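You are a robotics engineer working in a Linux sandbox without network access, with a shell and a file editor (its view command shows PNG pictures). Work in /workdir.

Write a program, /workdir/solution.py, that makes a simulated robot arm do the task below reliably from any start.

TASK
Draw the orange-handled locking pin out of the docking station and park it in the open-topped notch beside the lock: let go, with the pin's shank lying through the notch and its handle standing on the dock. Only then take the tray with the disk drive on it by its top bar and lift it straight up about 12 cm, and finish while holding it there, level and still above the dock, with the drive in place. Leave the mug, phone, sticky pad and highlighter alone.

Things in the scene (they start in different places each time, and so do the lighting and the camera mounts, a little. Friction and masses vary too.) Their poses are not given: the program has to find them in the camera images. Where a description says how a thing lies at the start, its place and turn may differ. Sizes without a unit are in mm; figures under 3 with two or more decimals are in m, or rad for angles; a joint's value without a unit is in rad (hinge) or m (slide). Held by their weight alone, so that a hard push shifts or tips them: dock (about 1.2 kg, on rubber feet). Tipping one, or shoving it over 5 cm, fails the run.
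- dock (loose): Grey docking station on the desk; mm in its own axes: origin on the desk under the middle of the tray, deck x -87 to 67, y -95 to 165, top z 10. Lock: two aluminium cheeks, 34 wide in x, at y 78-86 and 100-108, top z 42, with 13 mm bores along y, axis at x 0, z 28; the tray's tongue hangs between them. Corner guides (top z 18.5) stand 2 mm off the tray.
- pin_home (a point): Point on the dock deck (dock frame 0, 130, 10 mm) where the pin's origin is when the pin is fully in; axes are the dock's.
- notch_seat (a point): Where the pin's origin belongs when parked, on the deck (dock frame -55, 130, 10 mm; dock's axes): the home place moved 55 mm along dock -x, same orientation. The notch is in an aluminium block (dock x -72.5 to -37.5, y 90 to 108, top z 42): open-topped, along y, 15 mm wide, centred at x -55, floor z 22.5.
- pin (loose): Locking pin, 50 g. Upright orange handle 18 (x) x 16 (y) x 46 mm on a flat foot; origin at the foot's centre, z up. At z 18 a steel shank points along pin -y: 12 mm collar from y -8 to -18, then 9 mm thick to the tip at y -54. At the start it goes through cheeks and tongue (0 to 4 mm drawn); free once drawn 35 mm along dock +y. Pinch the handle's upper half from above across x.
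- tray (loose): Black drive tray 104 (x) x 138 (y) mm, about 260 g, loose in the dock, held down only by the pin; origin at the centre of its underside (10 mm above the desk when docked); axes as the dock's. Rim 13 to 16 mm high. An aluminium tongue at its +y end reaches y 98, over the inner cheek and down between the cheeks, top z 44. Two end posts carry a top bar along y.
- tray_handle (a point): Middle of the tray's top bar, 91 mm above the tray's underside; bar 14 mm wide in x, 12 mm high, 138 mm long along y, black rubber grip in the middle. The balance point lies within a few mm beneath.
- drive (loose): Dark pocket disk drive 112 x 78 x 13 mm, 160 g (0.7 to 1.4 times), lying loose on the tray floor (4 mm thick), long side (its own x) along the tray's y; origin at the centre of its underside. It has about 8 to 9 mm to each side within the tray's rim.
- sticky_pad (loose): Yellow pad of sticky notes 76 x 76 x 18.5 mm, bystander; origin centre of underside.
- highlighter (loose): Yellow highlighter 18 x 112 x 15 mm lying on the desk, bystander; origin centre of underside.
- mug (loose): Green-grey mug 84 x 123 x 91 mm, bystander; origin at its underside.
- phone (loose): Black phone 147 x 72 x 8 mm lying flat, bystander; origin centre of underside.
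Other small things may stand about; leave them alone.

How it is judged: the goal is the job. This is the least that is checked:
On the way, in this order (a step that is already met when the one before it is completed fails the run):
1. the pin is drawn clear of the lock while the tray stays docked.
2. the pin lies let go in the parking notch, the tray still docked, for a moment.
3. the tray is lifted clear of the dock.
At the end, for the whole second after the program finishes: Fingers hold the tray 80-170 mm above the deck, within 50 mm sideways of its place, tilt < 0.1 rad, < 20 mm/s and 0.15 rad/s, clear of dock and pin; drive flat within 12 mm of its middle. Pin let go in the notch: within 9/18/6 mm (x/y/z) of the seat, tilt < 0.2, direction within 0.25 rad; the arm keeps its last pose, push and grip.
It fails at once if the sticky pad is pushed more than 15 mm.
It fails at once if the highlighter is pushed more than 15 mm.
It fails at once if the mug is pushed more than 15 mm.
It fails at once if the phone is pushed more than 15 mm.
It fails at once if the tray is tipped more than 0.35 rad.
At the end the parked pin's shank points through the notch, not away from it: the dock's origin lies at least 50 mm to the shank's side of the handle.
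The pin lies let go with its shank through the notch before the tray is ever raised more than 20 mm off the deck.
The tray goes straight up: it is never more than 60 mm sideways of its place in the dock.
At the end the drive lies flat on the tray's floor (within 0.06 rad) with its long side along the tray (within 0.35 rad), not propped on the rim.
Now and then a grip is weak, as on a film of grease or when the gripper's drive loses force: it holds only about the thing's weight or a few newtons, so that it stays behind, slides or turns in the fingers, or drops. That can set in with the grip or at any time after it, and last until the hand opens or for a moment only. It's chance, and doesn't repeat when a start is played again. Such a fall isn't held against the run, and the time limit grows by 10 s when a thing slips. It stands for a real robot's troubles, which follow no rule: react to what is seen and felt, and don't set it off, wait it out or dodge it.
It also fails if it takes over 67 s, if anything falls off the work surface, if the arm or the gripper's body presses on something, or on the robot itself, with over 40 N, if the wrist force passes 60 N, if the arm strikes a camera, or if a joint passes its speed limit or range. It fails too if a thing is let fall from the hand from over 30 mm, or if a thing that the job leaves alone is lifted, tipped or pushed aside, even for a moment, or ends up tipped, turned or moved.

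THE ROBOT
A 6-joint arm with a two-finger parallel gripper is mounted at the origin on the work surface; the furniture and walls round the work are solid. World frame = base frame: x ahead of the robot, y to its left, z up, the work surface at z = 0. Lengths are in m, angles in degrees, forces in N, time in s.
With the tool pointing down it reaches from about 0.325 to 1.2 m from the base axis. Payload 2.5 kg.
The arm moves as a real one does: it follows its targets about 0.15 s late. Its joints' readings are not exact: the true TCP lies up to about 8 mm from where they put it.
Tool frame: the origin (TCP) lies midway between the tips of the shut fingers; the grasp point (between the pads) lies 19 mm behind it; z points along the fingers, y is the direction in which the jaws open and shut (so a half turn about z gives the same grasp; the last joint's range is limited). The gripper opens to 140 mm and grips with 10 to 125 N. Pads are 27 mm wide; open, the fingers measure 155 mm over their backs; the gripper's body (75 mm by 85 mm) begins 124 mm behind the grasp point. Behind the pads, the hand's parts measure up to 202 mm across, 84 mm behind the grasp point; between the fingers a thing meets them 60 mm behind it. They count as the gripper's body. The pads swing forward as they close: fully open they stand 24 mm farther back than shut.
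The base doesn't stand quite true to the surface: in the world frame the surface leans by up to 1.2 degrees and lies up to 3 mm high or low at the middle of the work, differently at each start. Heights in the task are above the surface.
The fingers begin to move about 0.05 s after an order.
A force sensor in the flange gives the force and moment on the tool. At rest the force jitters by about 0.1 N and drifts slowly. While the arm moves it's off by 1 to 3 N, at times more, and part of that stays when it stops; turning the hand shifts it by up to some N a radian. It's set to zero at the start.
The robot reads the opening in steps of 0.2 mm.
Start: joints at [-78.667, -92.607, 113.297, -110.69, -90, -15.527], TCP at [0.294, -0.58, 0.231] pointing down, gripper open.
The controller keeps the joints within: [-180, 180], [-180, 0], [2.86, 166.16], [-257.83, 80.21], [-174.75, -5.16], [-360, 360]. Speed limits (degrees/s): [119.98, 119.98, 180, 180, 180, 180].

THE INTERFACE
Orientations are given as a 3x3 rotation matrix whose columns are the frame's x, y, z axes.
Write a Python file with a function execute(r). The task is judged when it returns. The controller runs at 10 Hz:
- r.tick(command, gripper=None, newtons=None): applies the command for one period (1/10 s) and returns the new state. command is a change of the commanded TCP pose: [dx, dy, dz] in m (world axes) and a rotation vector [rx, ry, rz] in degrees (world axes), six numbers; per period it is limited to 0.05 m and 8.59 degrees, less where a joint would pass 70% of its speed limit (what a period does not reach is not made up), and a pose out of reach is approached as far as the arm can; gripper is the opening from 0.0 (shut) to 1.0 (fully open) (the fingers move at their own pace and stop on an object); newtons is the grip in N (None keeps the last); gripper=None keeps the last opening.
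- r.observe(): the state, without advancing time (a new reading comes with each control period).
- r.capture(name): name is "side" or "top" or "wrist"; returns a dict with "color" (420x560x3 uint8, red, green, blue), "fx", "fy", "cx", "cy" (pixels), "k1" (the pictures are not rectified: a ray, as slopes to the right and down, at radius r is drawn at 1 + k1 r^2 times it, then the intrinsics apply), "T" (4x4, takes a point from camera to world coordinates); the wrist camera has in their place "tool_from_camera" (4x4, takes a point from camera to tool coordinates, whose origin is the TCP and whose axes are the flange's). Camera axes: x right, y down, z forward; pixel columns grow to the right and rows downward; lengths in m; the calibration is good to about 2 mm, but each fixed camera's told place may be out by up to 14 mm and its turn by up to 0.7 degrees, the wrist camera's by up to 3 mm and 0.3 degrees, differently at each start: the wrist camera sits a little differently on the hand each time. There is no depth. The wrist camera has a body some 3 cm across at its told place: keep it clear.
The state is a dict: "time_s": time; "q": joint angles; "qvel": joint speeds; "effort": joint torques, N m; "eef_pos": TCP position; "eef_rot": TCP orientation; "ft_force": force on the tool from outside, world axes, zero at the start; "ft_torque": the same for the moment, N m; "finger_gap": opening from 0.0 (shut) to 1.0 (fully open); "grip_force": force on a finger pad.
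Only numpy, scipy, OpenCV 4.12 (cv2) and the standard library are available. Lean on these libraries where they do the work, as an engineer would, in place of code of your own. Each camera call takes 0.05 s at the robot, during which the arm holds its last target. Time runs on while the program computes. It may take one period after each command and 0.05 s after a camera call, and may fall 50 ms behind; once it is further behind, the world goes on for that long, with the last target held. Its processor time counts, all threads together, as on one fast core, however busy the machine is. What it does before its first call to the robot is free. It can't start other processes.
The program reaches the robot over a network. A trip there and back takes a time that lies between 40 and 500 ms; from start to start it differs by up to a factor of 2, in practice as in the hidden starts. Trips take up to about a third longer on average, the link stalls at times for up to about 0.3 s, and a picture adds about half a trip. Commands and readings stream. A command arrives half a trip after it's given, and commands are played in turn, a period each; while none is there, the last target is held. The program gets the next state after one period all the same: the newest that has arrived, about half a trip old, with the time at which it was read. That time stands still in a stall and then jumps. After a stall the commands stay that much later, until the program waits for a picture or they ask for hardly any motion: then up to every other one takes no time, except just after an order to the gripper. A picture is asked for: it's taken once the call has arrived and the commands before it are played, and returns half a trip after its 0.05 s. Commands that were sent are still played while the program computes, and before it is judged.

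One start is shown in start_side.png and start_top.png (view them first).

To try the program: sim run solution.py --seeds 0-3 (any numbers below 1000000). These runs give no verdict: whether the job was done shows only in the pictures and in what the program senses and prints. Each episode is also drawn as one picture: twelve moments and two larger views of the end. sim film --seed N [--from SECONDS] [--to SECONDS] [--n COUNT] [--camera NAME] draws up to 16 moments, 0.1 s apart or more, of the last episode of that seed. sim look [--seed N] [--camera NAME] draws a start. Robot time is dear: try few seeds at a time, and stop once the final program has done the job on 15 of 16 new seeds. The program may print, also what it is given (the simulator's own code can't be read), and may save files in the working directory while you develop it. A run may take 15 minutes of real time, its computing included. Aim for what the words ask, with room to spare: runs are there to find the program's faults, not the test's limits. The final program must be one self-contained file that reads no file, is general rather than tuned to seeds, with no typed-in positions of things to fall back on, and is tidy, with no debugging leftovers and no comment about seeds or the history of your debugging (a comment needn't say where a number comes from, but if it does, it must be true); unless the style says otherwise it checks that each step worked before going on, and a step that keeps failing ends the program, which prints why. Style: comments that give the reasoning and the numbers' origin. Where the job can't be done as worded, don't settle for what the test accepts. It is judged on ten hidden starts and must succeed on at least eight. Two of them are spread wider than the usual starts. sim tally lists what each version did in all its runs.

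View /workdir/start_side.png

View /workdir/start_top.png

```bash
cd /workdir; ls -la; sim --help; sim run --help; sim look --help; sim film --help; nproc; python3 -V
```

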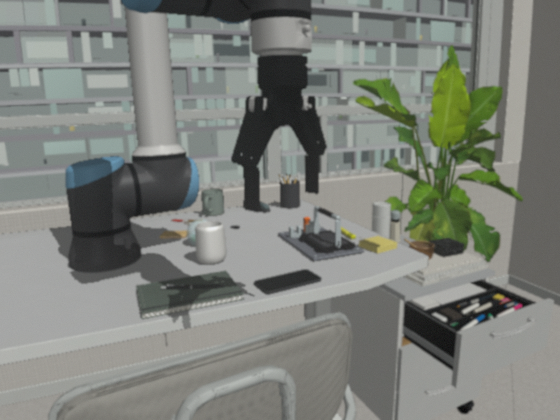

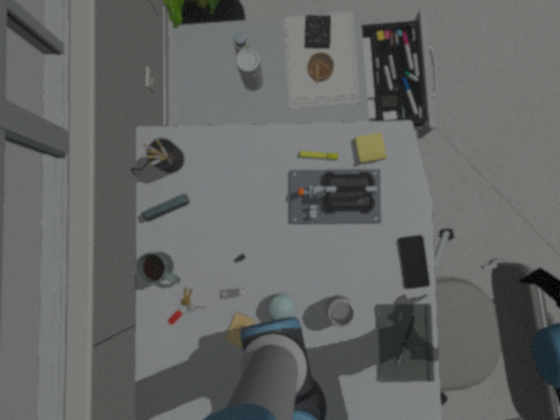

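```text
total 660
drwxr-xr-x  3 agent agent   4096 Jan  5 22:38 .
drwxr-xr-x 23 root  root    4096 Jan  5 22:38 ..
drwxr-xr-x  2 agent agent   4096 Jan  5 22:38 pics
-rw-r--r--  1 agent agent 325724 Jan  1  1970 start_side.png
-rw-r--r--  1 agent agent 333932 Jan  1  1970 start_top.png
usage: sim [-h] {run,look,film,tally} ...

positional arguments:
  {run,look,film,tally}

options:
  -h, --help            show this help message and exit
usage: sim run [-h] [--seeds SEEDS] [--film] program

positional arguments:
  program

options:
  -h, --help     show this help message and exit
  --seeds SEEDS
  --film
usage: sim look [-h] [--seed SEED] [--camera CAMERA]

options:
  -h, --help       show this help message and exit
  --seed SEED
  --camera CAMERA
usage: sim film [-h] [--seed SEED] [--from START] [--to STOP] [--n N]
                [--camera CAMERA]

options:
  -h, --help       show this help message and exit
  --seed SEED
  --from START
  --to STOP
  --n N
  --camera CAMERA
4
Python 3.13.15
```

```bash
cd /workdir; for s in 1 2 3 4 5 6; do sim look --seed $s --camera top; done; sim look --seed 1 --camera wrist; sim look --seed 1; ls pics; sim tally; python3 -c "import cv2,scipy,numpy;print(cv2.__version__,scipy.__version__,numpy.__version__); import matplotlib"
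```

```text
picture: /workdir/pics/look_1.png
picture: /workdir/pics/look_2.png
picture: /workdir/pics/look_3.png
picture: /workdir/pics/look_4.png
picture: /workdir/pics/look_5.png
picture: /workdir/pics/look_6.png
picture: /workdir/pics/look_7.png
picture: /workdir/pics/look_8.png
look_1.png
look_2.png
look_3.png
look_4.png
look_5.png
look_6.png
look_7.png
look_8.png
no runs yet
4.12.0 1.16.1 2.3.5
Traceback (most recent call last):
  File "<string>", line 1, in <module>
    import cv2,scipy,numpy;print(cv2.__version__,scipy.__version__,numpy.__version__); import matplotlib
                                                                                       ^^^^^^^^^^^^^^^^^
ModuleNotFoundError: No module named 'matplotlib'
```

```bash
cd /workdir; mkdir -p dev; python3 -c "
import cv2,numpy as np
I=[cv2.imread(f'pics/look_{i}.png') for i in range(1,9)]
print([i.shape for i in I])
cv2.imwrite('dev/m.png',np.vstack([np.hstack(I[:3]),np.hstack(I[3:6])]))"
```

View /workdir/dev/m.png

View /workdir/pics/look_7.png

```text
[(420, 560, 3), (420, 560, 3), (420, 560, 3), (420, 560, 3), (420, 560, 3), (420, 560, 3), (420, 560, 3), (420, 560, 3)]
```

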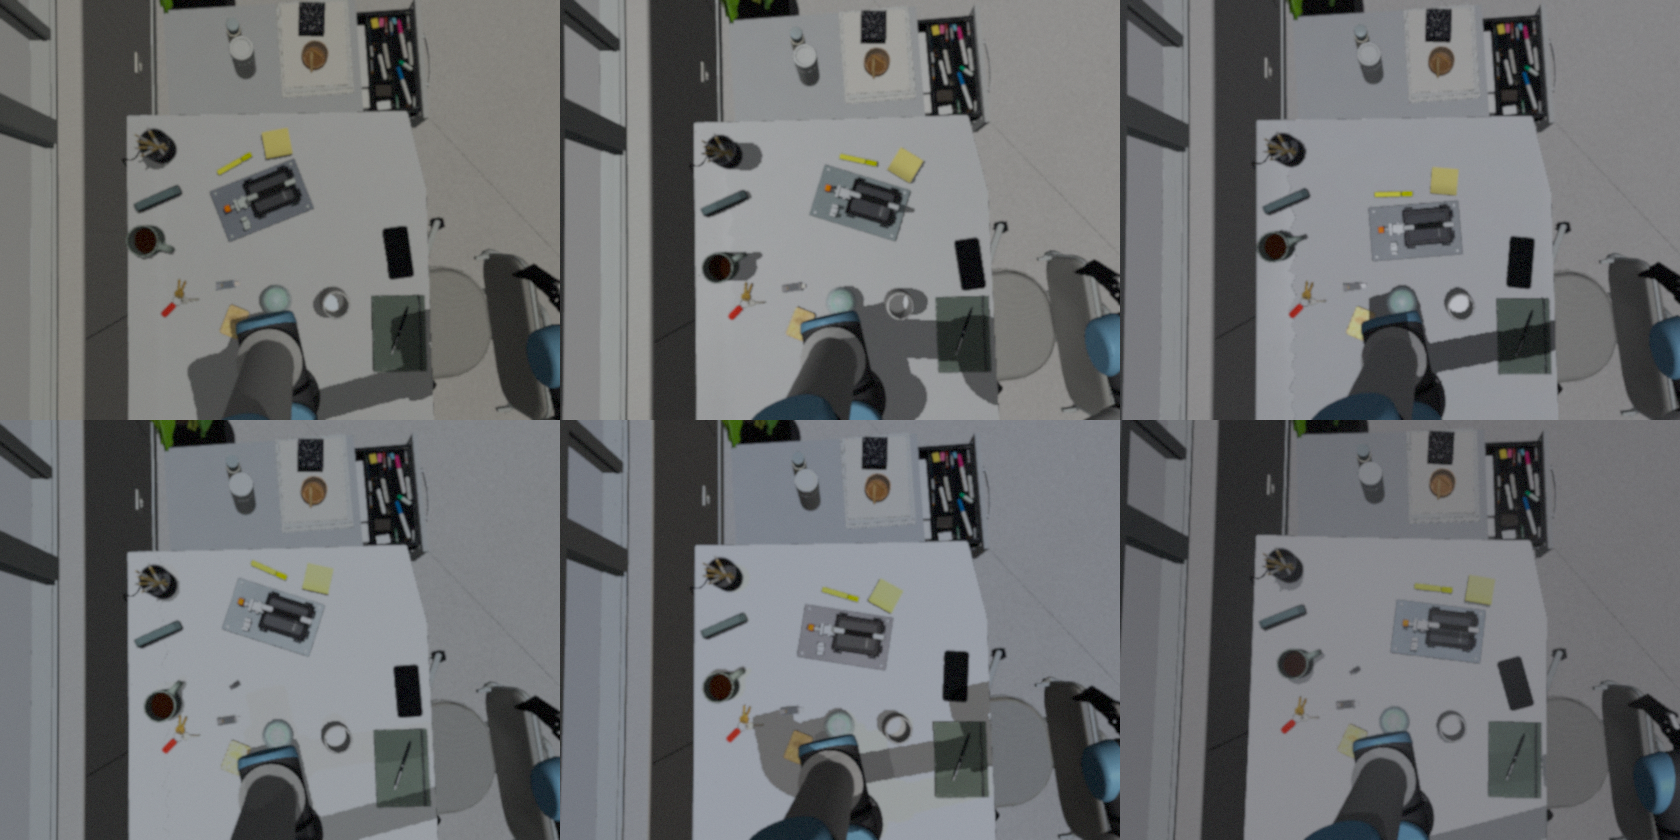

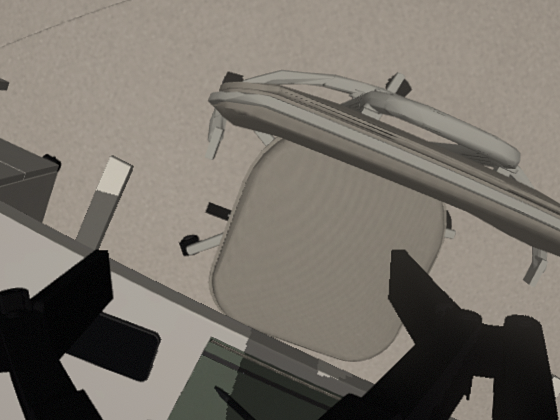

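```bash
cd /workdir; cat > dev/p0.py <<'E'
import numpy as np, pickle, time
def execute(r):
    np.set_printoptions(precision=4,suppress=True)
    s=r.observe(); print(s)
    d={'s':s}
    for n in ('top','side','wrist'):
        c=r.capture(n); d[n]=c
        print(n,{k:v for k,v in c.items() if k!='color'}, r.observe()['time_s'])
    pickle.dump(d,open('/workdir/dev/p0.pkl','wb'))
E
sim run dev/p0.py --seeds 0; ls dev
```

```text
seed 0: ran (1.67 s)
  peaks (forces smoothed over 0.04 s; joint_speed as a share of its limit): {'wrist_N': 0.03, 'joint_speed': 0.0}
  printed:
    {'time_s': 0.0, 'q': array([ -78.6687,  -92.6081,  113.2998, -110.6891,  -90.0002,  -15.5314]), 'qvel': array([ 0.1091, -0.0579, -0.2104, -0.0852, -0.1656, -0.0061]), 'effort': array([ -0.4075, -39.4684, -44.7221,  -4.2918,   0.0009,   0.0099]), 'eef_pos': array([ 0.2937, -0.5799,  0.2312]), 'eef_rot': array([[ 0.4519, -0.8921, -0.    ],
           [-0.8921, -0.4519,  0.    ],
           [-0.    , -0.    , -1.    ]]), 'ft_force': array([0., 0., 0.]), 'ft_torque': array([-0.    , -0.0005,  0.0003]), 'grip_force': 0.0, 'finger_gap': 0.9995142857142856}
    top {'fx': 490.47072804734535, 'fy': 490.47072804734535, 'cx': 284.3201839337693, 'cy': 209.21956900493333, 'k1': 0.031598570407672034, 'T': array([[-0.003 , -0.9984,  0.0561,  0.4781],
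           [-0.9999,  0.0036,  0.01  ,  0.0058],
           [-0.0102, -0.0561, -0.9984,  1.4057],
           [ 0.    ,  0.    ,  0.    ,  1.    ]])} 0.1
    side {'fx': 421.1586933600983, 'fy': 421.1586933600983, 'cx': 282.45858141733714, 'cy': 204.84659226779718, 'k1': -0.07067034769054976, 'T': array([[ 0.9195, -0.115 ,  0.3758,  0.0383],
           [-0.3915, -0.1854,  0.9013, -1.1904],
           [-0.034 , -0.9759, -0.2156,  0.371 ],
           [ 0.    ,  0.    ,  0.    ,  1.    ]])} 0.225
    wrist {'fx': 428.2870818930229, 'fy': 428.2870818930229, 'cx': 278.690327948702, 'cy': 215.32163582106347, 'k1': -0.13422211527709937, 'tool_from_camera': array([[-0.0011, -0.9742, -0.2257,  0.0751],
           [ 1.    , -0.0011, -0.0002,  0.014 ],
           [-0.0001, -0.2257,  0.9742, -0.2247],
           [ 0.    ,  0.    ,  0.    ,  1.    ]])} 0.35
1 run
m.png
p0.pkl
p0.py
```

```bash
cd /workdir; cat > dev/base.py <<'E'
import numpy as np, cv2, pickle, time
from scipy.spatial.transform import Rotation as Rot
def project(cam,P):
    T=cam['T']; p=(P-T[:3,3])@T[:3,:3]
    s=p[...,:2]/p[...,2:]
    s=s*(1+cam['k1']*(s**2).sum(-1,keepdims=True))
    return s*[cam['fx'],cam['fy']]+[cam['cx'],cam['cy']]
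def back(cam,uv,z):
    d=(np.asarray(uv,float)-[cam['cx'],cam['cy']])/[cam['fx'],cam['fy']]; s=d
    for _ in range(6): s=d/(1+cam['k1']*(s**2).sum(-1,keepdims=True))
    ray=np.concatenate([s,np.ones_like(s[...,:1])],-1)@cam['T'][:3,:3].T
    o=cam['T'][:3,3]
    return o+ray*((z-o[2])/ray[...,2:])
def orange(img):
    h=cv2.cvtColor(img,cv2.COLOR_RGB2HSV)
    return cv2.inRange(h,(5,110,50),(19,255,255))
def coarse(cam):
    img=cam['color']; g=cv2.cvtColor(img,cv2.COLOR_RGB2GRAY).astype(np.float32)
    n,lab,st,cen=cv2.connectedComponentsWithStats(orange(img))
    X,Y=np.meshgrid(np.arange(-82,63,6.),np.arange(-90,161,6.)); X=X.ravel();Y=Y.ravel()
    t=-((abs(X)<52)&(abs(Y)<69)).astype(float); keep=abs(X)>14
    X,Y,t=X[keep],Y[keep],t[keep]; t=(t-t.mean())/t.std()
    A=np.radians(np.arange(-180,180,2.))[:,None]; out=[]
    for i in range(1,n):
        if not 10<st[i,4]<250: continue
        p=back(cam,cen[i],.05)
        P=np.stack([p[0]+(np.cos(A)*X-np.sin(A)*(Y-132))/1e3,p[1]+(np.sin(A)*X+np.cos(A)*(Y-132))/1e3,np.full((len(A),len(X)),.02)],-1)
        v=cv2.remap(g,project(cam,P).astype(np.float32),None,cv2.INTER_LINEAR,borderMode=cv2.BORDER_REPLICATE)
        sc=(v*t).mean(1)/(v.std(1)+2); k=sc.argmax(); a=A[k,0]
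        out.append((sc[k],p[0]+.132*np.sin(a),p[1]-.132*np.cos(a),a))
    return sorted(out,reverse=True)
class Arm:
    def __init__(s,r):
        s.r=r; s.s=r.observe(); s.p=s.s['eef_pos'].copy(); s.R=s.s['eef_rot'].copy(); s.log=[]; s.pics=[]
    def tick(s,p=None,R=None,**k):
        p=s.p if p is None else p; R=s.R if R is None else R
        s.s=s.r.tick(np.r_[p-s.p,Rot.from_matrix(R@s.R.T).as_rotvec(degrees=True)],**k); s.p,s.R=p,R
        s.log.append((p.copy(),s.s))
    def move(s,p,R=None,v=.25,**k):
        R=s.R if R is None else R; p0,R0=s.p,s.R; w=Rot.from_matrix(R@R0.T).as_rotvec()
        n=int(max(3,np.ceil(15*max(np.linalg.norm(p-p0)/v,np.linalg.norm(w)/1.))))
        for i in range(1,n+1):
            u=i/n;u=u*u*(3-2*u); s.tick(p0+u*(p-p0),Rot.from_rotvec(u*w).as_matrix()@R0,**(k if i==1 else {}))
    def wait(s,n,**k):
        for i in range(n): s.tick(**(k if i==0 else {}))
    def pic(s,name='wrist'):
        s.wait(5); c=s.r.capture(name); s.wait(1); c['s']=s.s
        if name=='wrist':
            T=np.eye(4);T[:3,:3]=s.s['eef_rot'];T[:3,3]=s.s['eef_pos']; c['T']=T@c['tool_from_camera']
        s.pics.append(c); print('pic',s.s['time_s'],(s.s['eef_pos']-s.p)*1e3,s.s['ft_force'],s.s['finger_gap']); return c
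E
cat dev/base.py > dev/p1.py; cat >> dev/p1.py <<'E'
def execute(r):
    np.set_printoptions(precision=3,suppress=True)
    a=Arm(r); top=r.capture('top'); c=coarse(top); print(np.array(c[:3]))
    _,x,y,yaw=c[0]; D=Rot.from_euler('z',yaw).as_matrix(); o=np.array([x,y,0])
    R=D@np.array([[0,-1,0],[-1,0,0],[0,0,-1.]])
    a.move(o+D@[0,.06,.19],R,v=.4); a.pic()
    a.move(o+D@[0,.13,.14]); a.pic()
    a.move(o+D@[0,.135,.09],gripper=.4); a.pic()
    a.wait(8,gripper=0.); a.pic()
    a.move(o+D@[0,.135,.16],gripper=.5); a.move(o+D@[0,0,.15]); a.pic(); a.pic('side')
    pickle.dump(dict(top=top,c=c,pics=a.pics,log=a.log),open('/workdir/dev/a_%d.pkl'%int(top['fx']*1000),'wb'))
E
sim run dev/p1.py --seeds 1-3; ls dev
```

```text
seed 1: ran (11.77 s)
  peaks (forces smoothed over 0.04 s; joint_speed as a share of its limit): {'wrist_N': 1.41, 'joint_speed': 0.38}
  printed:
    [[0.793 0.562 0.045 0.349]]
    pic 3.625 [-0.023  0.018 -0.01 ] [-0.274 -0.151  0.169] 0.9995142857142856
    pic 4.9417 [0.001 0.008 0.014] [ 0.233 -0.256  0.057] 0.9995142857142856
    pic 6.0583 [ 0.038 -0.013  0.052] [-0.616 -0.206  0.302] 0.4006928571428571
    pic 7.5917 [-0.046 -0.015 -0.025] [-0.663 -0.147  0.545] 0.0
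    pic 9.7083 [-0.04  -0.008 -0.038] [-0.356  0.694  0.103] 0.4997571428571428
    pic 10.425 [ 0.005 -0.008  0.014] [-0.301  0.783  0.228] 0.4997571428571428
seed 2: ran (11.32 s)
  peaks (forces smoothed over 0.04 s; joint_speed as a share of its limit): {'wrist_N': 1.37, 'joint_speed': 0.39}
  printed:
    [[ 0.804  0.558 -0.07  -0.349]]
    pic 3.2083 [ 0.02  -0.025  0.061] [-0.573 -1.469 -0.083] 0.9995142857142856
    pic 4.525 [-0.037 -0.001  0.033] [-0.242 -1.31   0.417] 0.9995142857142856
    pic 5.6333 [-0.023 -0.026  0.032] [-1.194 -1.016  0.685] 0.4006928571428571
    pic 7.15 [-0.03   0.023  0.016] [-1.214 -0.789  0.819] 0.0
    pic 9.2667 [-0.041 -0.025  0.019] [-0.204 -0.658  0.031] 0.4997571428571428
    pic 9.9833 [-0.008 -0.046  0.048] [-0.388 -0.608 -0.202] 0.4997571428571428
seed 3: ran (11.4 s)
  peaks (forces smoothed over 0.04 s; joint_speed as a share of its limit): {'wrist_N': 1.47, 'joint_speed': 0.36}
  printed:
    [[ 0.836  0.483 -0.065  0.07 ]
     [ 0.452  1.075 -0.113  1.536]]
    pic 3.125 [-0.045  0.014 -0.029] [-0.21  -0.855 -0.475] 0.9995142857142856
    pic 4.45 [-0.035  0.024  0.02 ] [ 0.081 -0.768 -0.098] 0.9995142857142856
    pic 5.5667 [-0.067 -0.034 -0.034] [ 0.355 -0.31  -0.447] 0.4006928571428571
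    pic 7.1 [-0.052  0.014 -0.015] [ 0.315 -0.171 -0.211] 0.0
    pic 9.3167 [-0.034  0.005  0.017] [ 0.06  -0.08  -0.704] 0.4997571428571428
    pic 10.05 [-0.022 -0.018  0.036] [-0.016  0.035 -0.66 ] 0.4997571428571428
seed 1 drawn, picture: /workdir/pics/film_4_1.png
seed 2 drawn, picture: /workdir/pics/film_4_2.png
seed 3 drawn, picture: /workdir/pics/film_4_3.png
3 run
a_490470.pkl
base.py
m.png
p0.pkl
p0.py
p1.py
```

```bash
cd /workdir; mv dev/a_490470.pkl dev/a_3.pkl; python3 -c "
import cv2,numpy as np,pickle
d=pickle.load(open('dev/a_3.pkl','rb'))
I=[c['color'][...,::-1] for c in d['pics']]
cv2.imwrite('dev/m.png',np.vstack([np.hstack(I[:3]),np.hstack(I[3:6])]))
cv2.imwrite('dev/m2.png',cv2.resize(I[1],None,fx=3,fy=3,interpolation=cv2.INTER_CUBIC))
print({k:v for k,v in d['pics'][0].items() if k!='color'})
for p,s in d['log']: print(round(s['time_s'],2),((p-s['eef_pos'])*1e3).round(1),s['ft_force'].round(1),round(s['finger_gap'],3),round(s['grip_force'],1))
"
```

View /workdir/dev/m.png

View /workdir/dev/m2.png

```text
{'fx': 428.2870818930229, 'fy': 428.2870818930229, 'cx': 278.690327948702, 'cy': 215.32163582106347, 'k1': -0.13422211527709937, 'tool_from_camera': array([[-1.11176913e-03, -9.74189906e-01, -2.25727249e-01,
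         7.51120951e-02],
       [ 9.99999379e-01, -1.09930444e-03, -1.80913699e-04,
         1.40379511e-02],
       [-7.18986680e-05, -2.25727310e-01,  9.74190524e-01,
        -2.24721908e-01],
       [ 0.00000000e+00,  0.00000000e+00,  0.00000000e+00,
         1.00000000e+00]]), 's': {'time_s': 3.625, 'q': array([  -7.83597053, -101.17531621,  125.14401729, -113.96433778,
        -89.99929116,   62.1605199 ]), 'qvel': array([ 0.22699665,  0.17182955,  0.12924321, -0.11747654,  0.03000242,
        0.0248459 ]), 'effort': array([-4.96717253e-01, -2.36629139e+01, -4.38871319e+01, -4.27646349e+00,
       -6.14130197e-02,  1.31731618e-02]), 'eef_pos': array([0.54176769, 0.10108507, 0.18998998]), 'eef_rot': array([[ 3.42077700e-01, -9.39671667e-01, -7.37559941e-05],
       [-9.39671669e-01, -3.42077702e-01,  2.26386880e-05],
       [-4.65032147e-05,  6.15622278e-05, -9.99999997e-01]]), 'ft_force': array([-0.27429643, -0.15116923,  0.16880305]), 'ft_torque': array([ 0.0159052 , -0.02942048, -0.00612776]), 'grip_force': 0.0, 'finger_gap': 0.9995142857142856}, 'T': array([[-9.40051390e-01, -3.32199008e-01, -7.71181112e-02,
         5.54287373e-01],
       [-3.41032794e-01,  9.15789592e-01,  2.12193442e-01,
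         2.56972066e-02],
       [ 1.33512558e-04,  2.25772545e-01, -9.74180035e-01,
         4.14709256e-01],
       [ 0.00000000e+00,  0.00000000e+00,  0.00000000e+00,
         1.00000000e+00]])}
0.2 [ 0.9  2.5 -0.1] [-0.1 -0.4 -0.2] 1.0 0.0
0.29 [ 3.3  9.  -0.6] [-0.1 -0.4  0.1] 1.0 0.0
0.39 [ 6.3 17.1 -1. ] [-0.5 -0.8  0.1] 1.0 0.0
0.49 [ 9.2 25.3 -1.5] [-0.3 -0.8  0.3] 1.0 0.0
0.6 [11.5 31.6 -1.9] [-0.1 -0.8 -0.1] 1.0 0.0
0.69 [14.3 39.7 -2.5] [-0.5 -0.7 -0.7] 1.0 0.0
0.79 [16.4 45.9 -3. ] [-0.4 -0.5  0.1] 1.0 0.0
0.89 [18.3 51.3 -3.3] [-0.1 -0.8  0.1] 1.0 0.0
0.99 [19.9 56.1 -3.6] [-0.  -0.7  0. ] 1.0 0.0
1.1 [20.3 57.7 -3.7] [-1.  -0.7 -0.2] 1.0 0.0
1.2 [21.3 60.8 -3.9] [-0.3 -0.4 -0.3] 1.0 0.0
1.3 [22.1 63.3 -4.1] [-0.7 -0.4  1.4] 1.0 0.0
1.39 [23.7 68.  -4.3] [ 0.5 -0.2  0. ] 1.0 0.0
1.49 [24.  69.3 -4.4] [-0.3  0.   0.4] 1.0 0.0
1.59 [24.1 69.8 -4.4] [-0.8  1.  -0.8] 1.0 0.0
1.7 [22.9 66.7 -4.2] [-0.9 -0.7 -0.4] 1.0 0.0
1.79 [23.7 68.8 -4.2] [-1.5  0.8  0.4] 1.0 0.0
1.9 [22.1 64.2 -3.9] [0.5 0.1 0.7] 1.0 0.0
1.99 [22.3 64.9 -3.9] [-0.4  0.2  0.1] 1.0 0.0
2.1 [20.3 59.  -3.7] [-0.1  0.3 -0. ] 1.0 0.0
2.19 [20.  58.1 -3.6] [ 0.9  1.2 -0.6] 1.0 0.0
2.29 [18.5 53.5 -3.3] [0.9 0.8 0.6] 1.0 0.0
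2.39 [16.8 48.3 -3. ] [0.5 0.5 0.6] 1.0 0.0
2.49 [14.7 42.3 -2.7] [ 0.1  0.9 -0.1] 1.0 0.0
2.6 [11.8 33.8 -2.2] [-0.4  0.8 -0.1] 1.0 0.0
2.69 [ 9.9 28.1 -1.8] [0.1 0.2 0.4] 1.0 0.0
2.79 [ 7.  19.9 -1.3] [-0.2  0.8  0.3] 1.0 0.0
2.89 [ 3.9 11.  -0.7] [-0.5  0.6  0.2] 1.0 0.0
2.99 [ 1.5  4.1 -0.3] [-0.4  0.1 -0.1] 1.0 0.0
3.09 [ 0.5  1.1 -0.1] [-0.3  0.4 -0.1] 1.0 0.0
3.19 [ 0.1  0.3 -0. ] [-0.1 -0.2 -0.1] 1.0 0.0
3.29 [ 0.   0.1 -0. ] [ 0.1  0.1 -0.1] 1.0 0.0
3.39 [0.1 0.  0. ] [-0.4 -0.1  0.1] 1.0 0.0
3.62 [ 0. -0.  0.] [-0.3 -0.2  0.2] 1.0 0.0
3.73 [-1.8  4.8 -3.7] [ 0.  -0.4  0.2] 1.0 0.0
3.82 [ -5.7  15.3 -11.7] [ 0.5 -0.7  0.1] 1.0 0.0
3.92 [ -9.3  24.6 -18.9] [-0.2 -0.8  0.5] 1.0 0.0
4.02 [-10.8  28.7 -21.9] [-0.2 -0.4  0.2] 1.0 0.0
4.12 [-10.   26.3 -20.1] [ 0.4 -0.5  0.8] 1.0 0.0
4.22 [ -6.4  16.9 -12.8] [-0.4  0.  -0.4] 1.0 0.0
4.32 [-2.4  6.7 -5. ] [-0.   0.6 -0.6] 1.0 0.0
4.42 [-0.4  1.8 -1.2] [-0.3 -0.  -0.2] 1.0 0.0
4.53 [-0.   0.4 -0.3] [ 0.2 -0.3 -0.1] 1.0 0.0
4.62 [ 0.   0.1 -0.1] [-0.  -0.6 -0.1] 1.0 0.0
4.72 [-0.   0.  -0.1] [-0.3 -0.3 -0.1] 1.0 0.0
4.94 [-0. -0. -0.] [ 0.2 -0.3  0.1] 1.0 0.0
5.04 [-0.2  0.7 -7.8] [-0.4 -0.4  0.6] 1.0 0.0
5.14 [ -1.    2.1 -22.3] [ 0.3 -0.3  1.6] 0.84 0.0
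5.24 [ -1.5   2.8 -30. ] [-0.2  0.6  0.4] 0.662 0.0
5.35 [ -1.1   2.  -21.6] [-0.1 -1.  -0.2] 0.469 0.0
5.44 [-0.3  0.9 -9.4] [-0.  -0.1 -0.5] 0.401 0.0
5.54 [ 0.2  0.3 -2.5] [ 0.5  0.3 -0.2] 0.401 0.0
5.64 [ 0.2  0.1 -0.5] [-0.3  0.1 -0.1] 0.401 0.0
5.74 [ 0.1  0.  -0.1] [-0.6  0.1  0.4] 0.401 0.0
5.85 [ 0. -0. -0.] [-0.5  0.   0.5] 0.401 0.0
6.06 [-0.   0.  -0.1] [-0.6 -0.2  0.3] 0.401 0.0
6.17 [ 0.  0. -0.] [-0.7 -0.3  0.4] 0.393 0.0
6.26 [-0. -0. -0.] [-0.7  0.   0.2] 0.241 0.0
6.36 [ 0.  0. -0.] [-0.4  0.   0.5] 0.062 0.0
6.46 [ 0.  0. -0.] [-0.9  0.   0.7] 0.0 0.0
6.57 [ 0. -0. -0.] [-0.5  0.   0.5] 0.0 0.0
6.66 [ 0. -0.  0.] [-0.8 -0.1  0.4] 0.0 0.0
6.76 [-0. -0. -0.] [-0.7  0.1  0.6] 0.0 0.0
6.86 [ 0. -0. -0.] [-0.6  0.2  0.5] 0.0 0.0
6.96 [-0. -0. -0.] [-0.7  0.1  0.6] 0.0 0.0
7.06 [ 0. -0. -0.] [-0.7  0.1  0.5] 0.0 0.0
7.16 [-0.  0. -0.] [-0.5 -0.1  0.2] 0.0 0.0
7.26 [-0.  0. -0.] [-0.6 -0.   0.5] 0.0 0.0
7.36 [0. 0. 0.] [-0.7 -0.2  0.7] 0.0 0.0
7.59 [0. 0. 0.] [-0.7 -0.1  0.5] 0.0 0.0
7.68 [-0.  -0.   7.2] [-0.5 -0.3  0.4] 0.0 0.0
7.78 [ 0.2 -0.  22.2] [-0.3 -0.6 -0.6] 0.16 0.0
7.89 [ 0.3  0.  32.6] [-0.1 -0.1 -1.7] 0.353 0.0
7.99 [ 0.1 -0.  33.4] [-0.2  0.3  0.5] 0.497 0.0
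8.08 [-0.3 -0.  23.8] [-0.5  0.1  0.5] 0.5 0.0
8.19 [ 1.  -4.3  8.1] [-0.3  1.1  0.6] 0.5 0.0
8.28 [  4.8 -14.4   1.2] [-1.1  1.   0.8] 0.5 0.0
8.38 [  9.  -25.3  -1.5] [-0.8  1.5  0.8] 0.5 0.0
8.49 [ 11.6 -32.3  -2.5] [-0.1  1.3 -0.2] 0.5 0.0
8.58 [ 13.6 -38.2  -3. ] [-0.4  1.4 -0.3] 0.5 0.0
8.69 [ 13.2 -37.2  -2.9] [-0.6  0.4 -0.5] 0.5 0.0
8.79 [ 11.9 -33.9  -2.7] [ 0.1  0.1 -0.2] 0.5 0.0
8.88 [  9.9 -28.2  -2.3] [-0.2 -0.8 -0.2] 0.5 0.0
8.98 [  5.8 -16.8  -1.4] [ 0.  -0.6 -0.3] 0.5 0.0
9.08 [ 2.2 -6.4 -0.5] [ 0.5 -1.1 -0.1] 0.5 0.0
9.18 [ 0.6 -1.8 -0.1] [ 0.2 -0.3  0.3] 0.5 0.0
9.28 [ 0.2 -0.4 -0. ] [-0.2  0.7  0. ] 0.5 0.0
9.38 [ 0.  -0.1 -0. ] [-0.7  0.5  0.1] 0.5 0.0
9.48 [ 0. -0.  0.] [-0.4  0.8  0.3] 0.5 0.0
9.71 [0. 0. 0.] [-0.4  0.7  0.1] 0.5 0.0
9.81 [ 0. -0.  0.] [-0.3  0.6  0.1] 0.5 0.0
9.91 [-0. -0. -0.] [-0.4  0.5  0.2] 0.5 0.0
10.01 [0. 0. 0.] [-0.4  0.6  0.1] 0.5 0.0
10.11 [ 0. -0.  0.] [-0.7  0.7  0.5] 0.5 0.0
10.22 [0.1 0.  0. ] [-0.2  0.7 -0.2] 0.5 0.0
10.43 [-0.  0. -0.] [-0.3  0.8  0.2] 0.5 0.0
```

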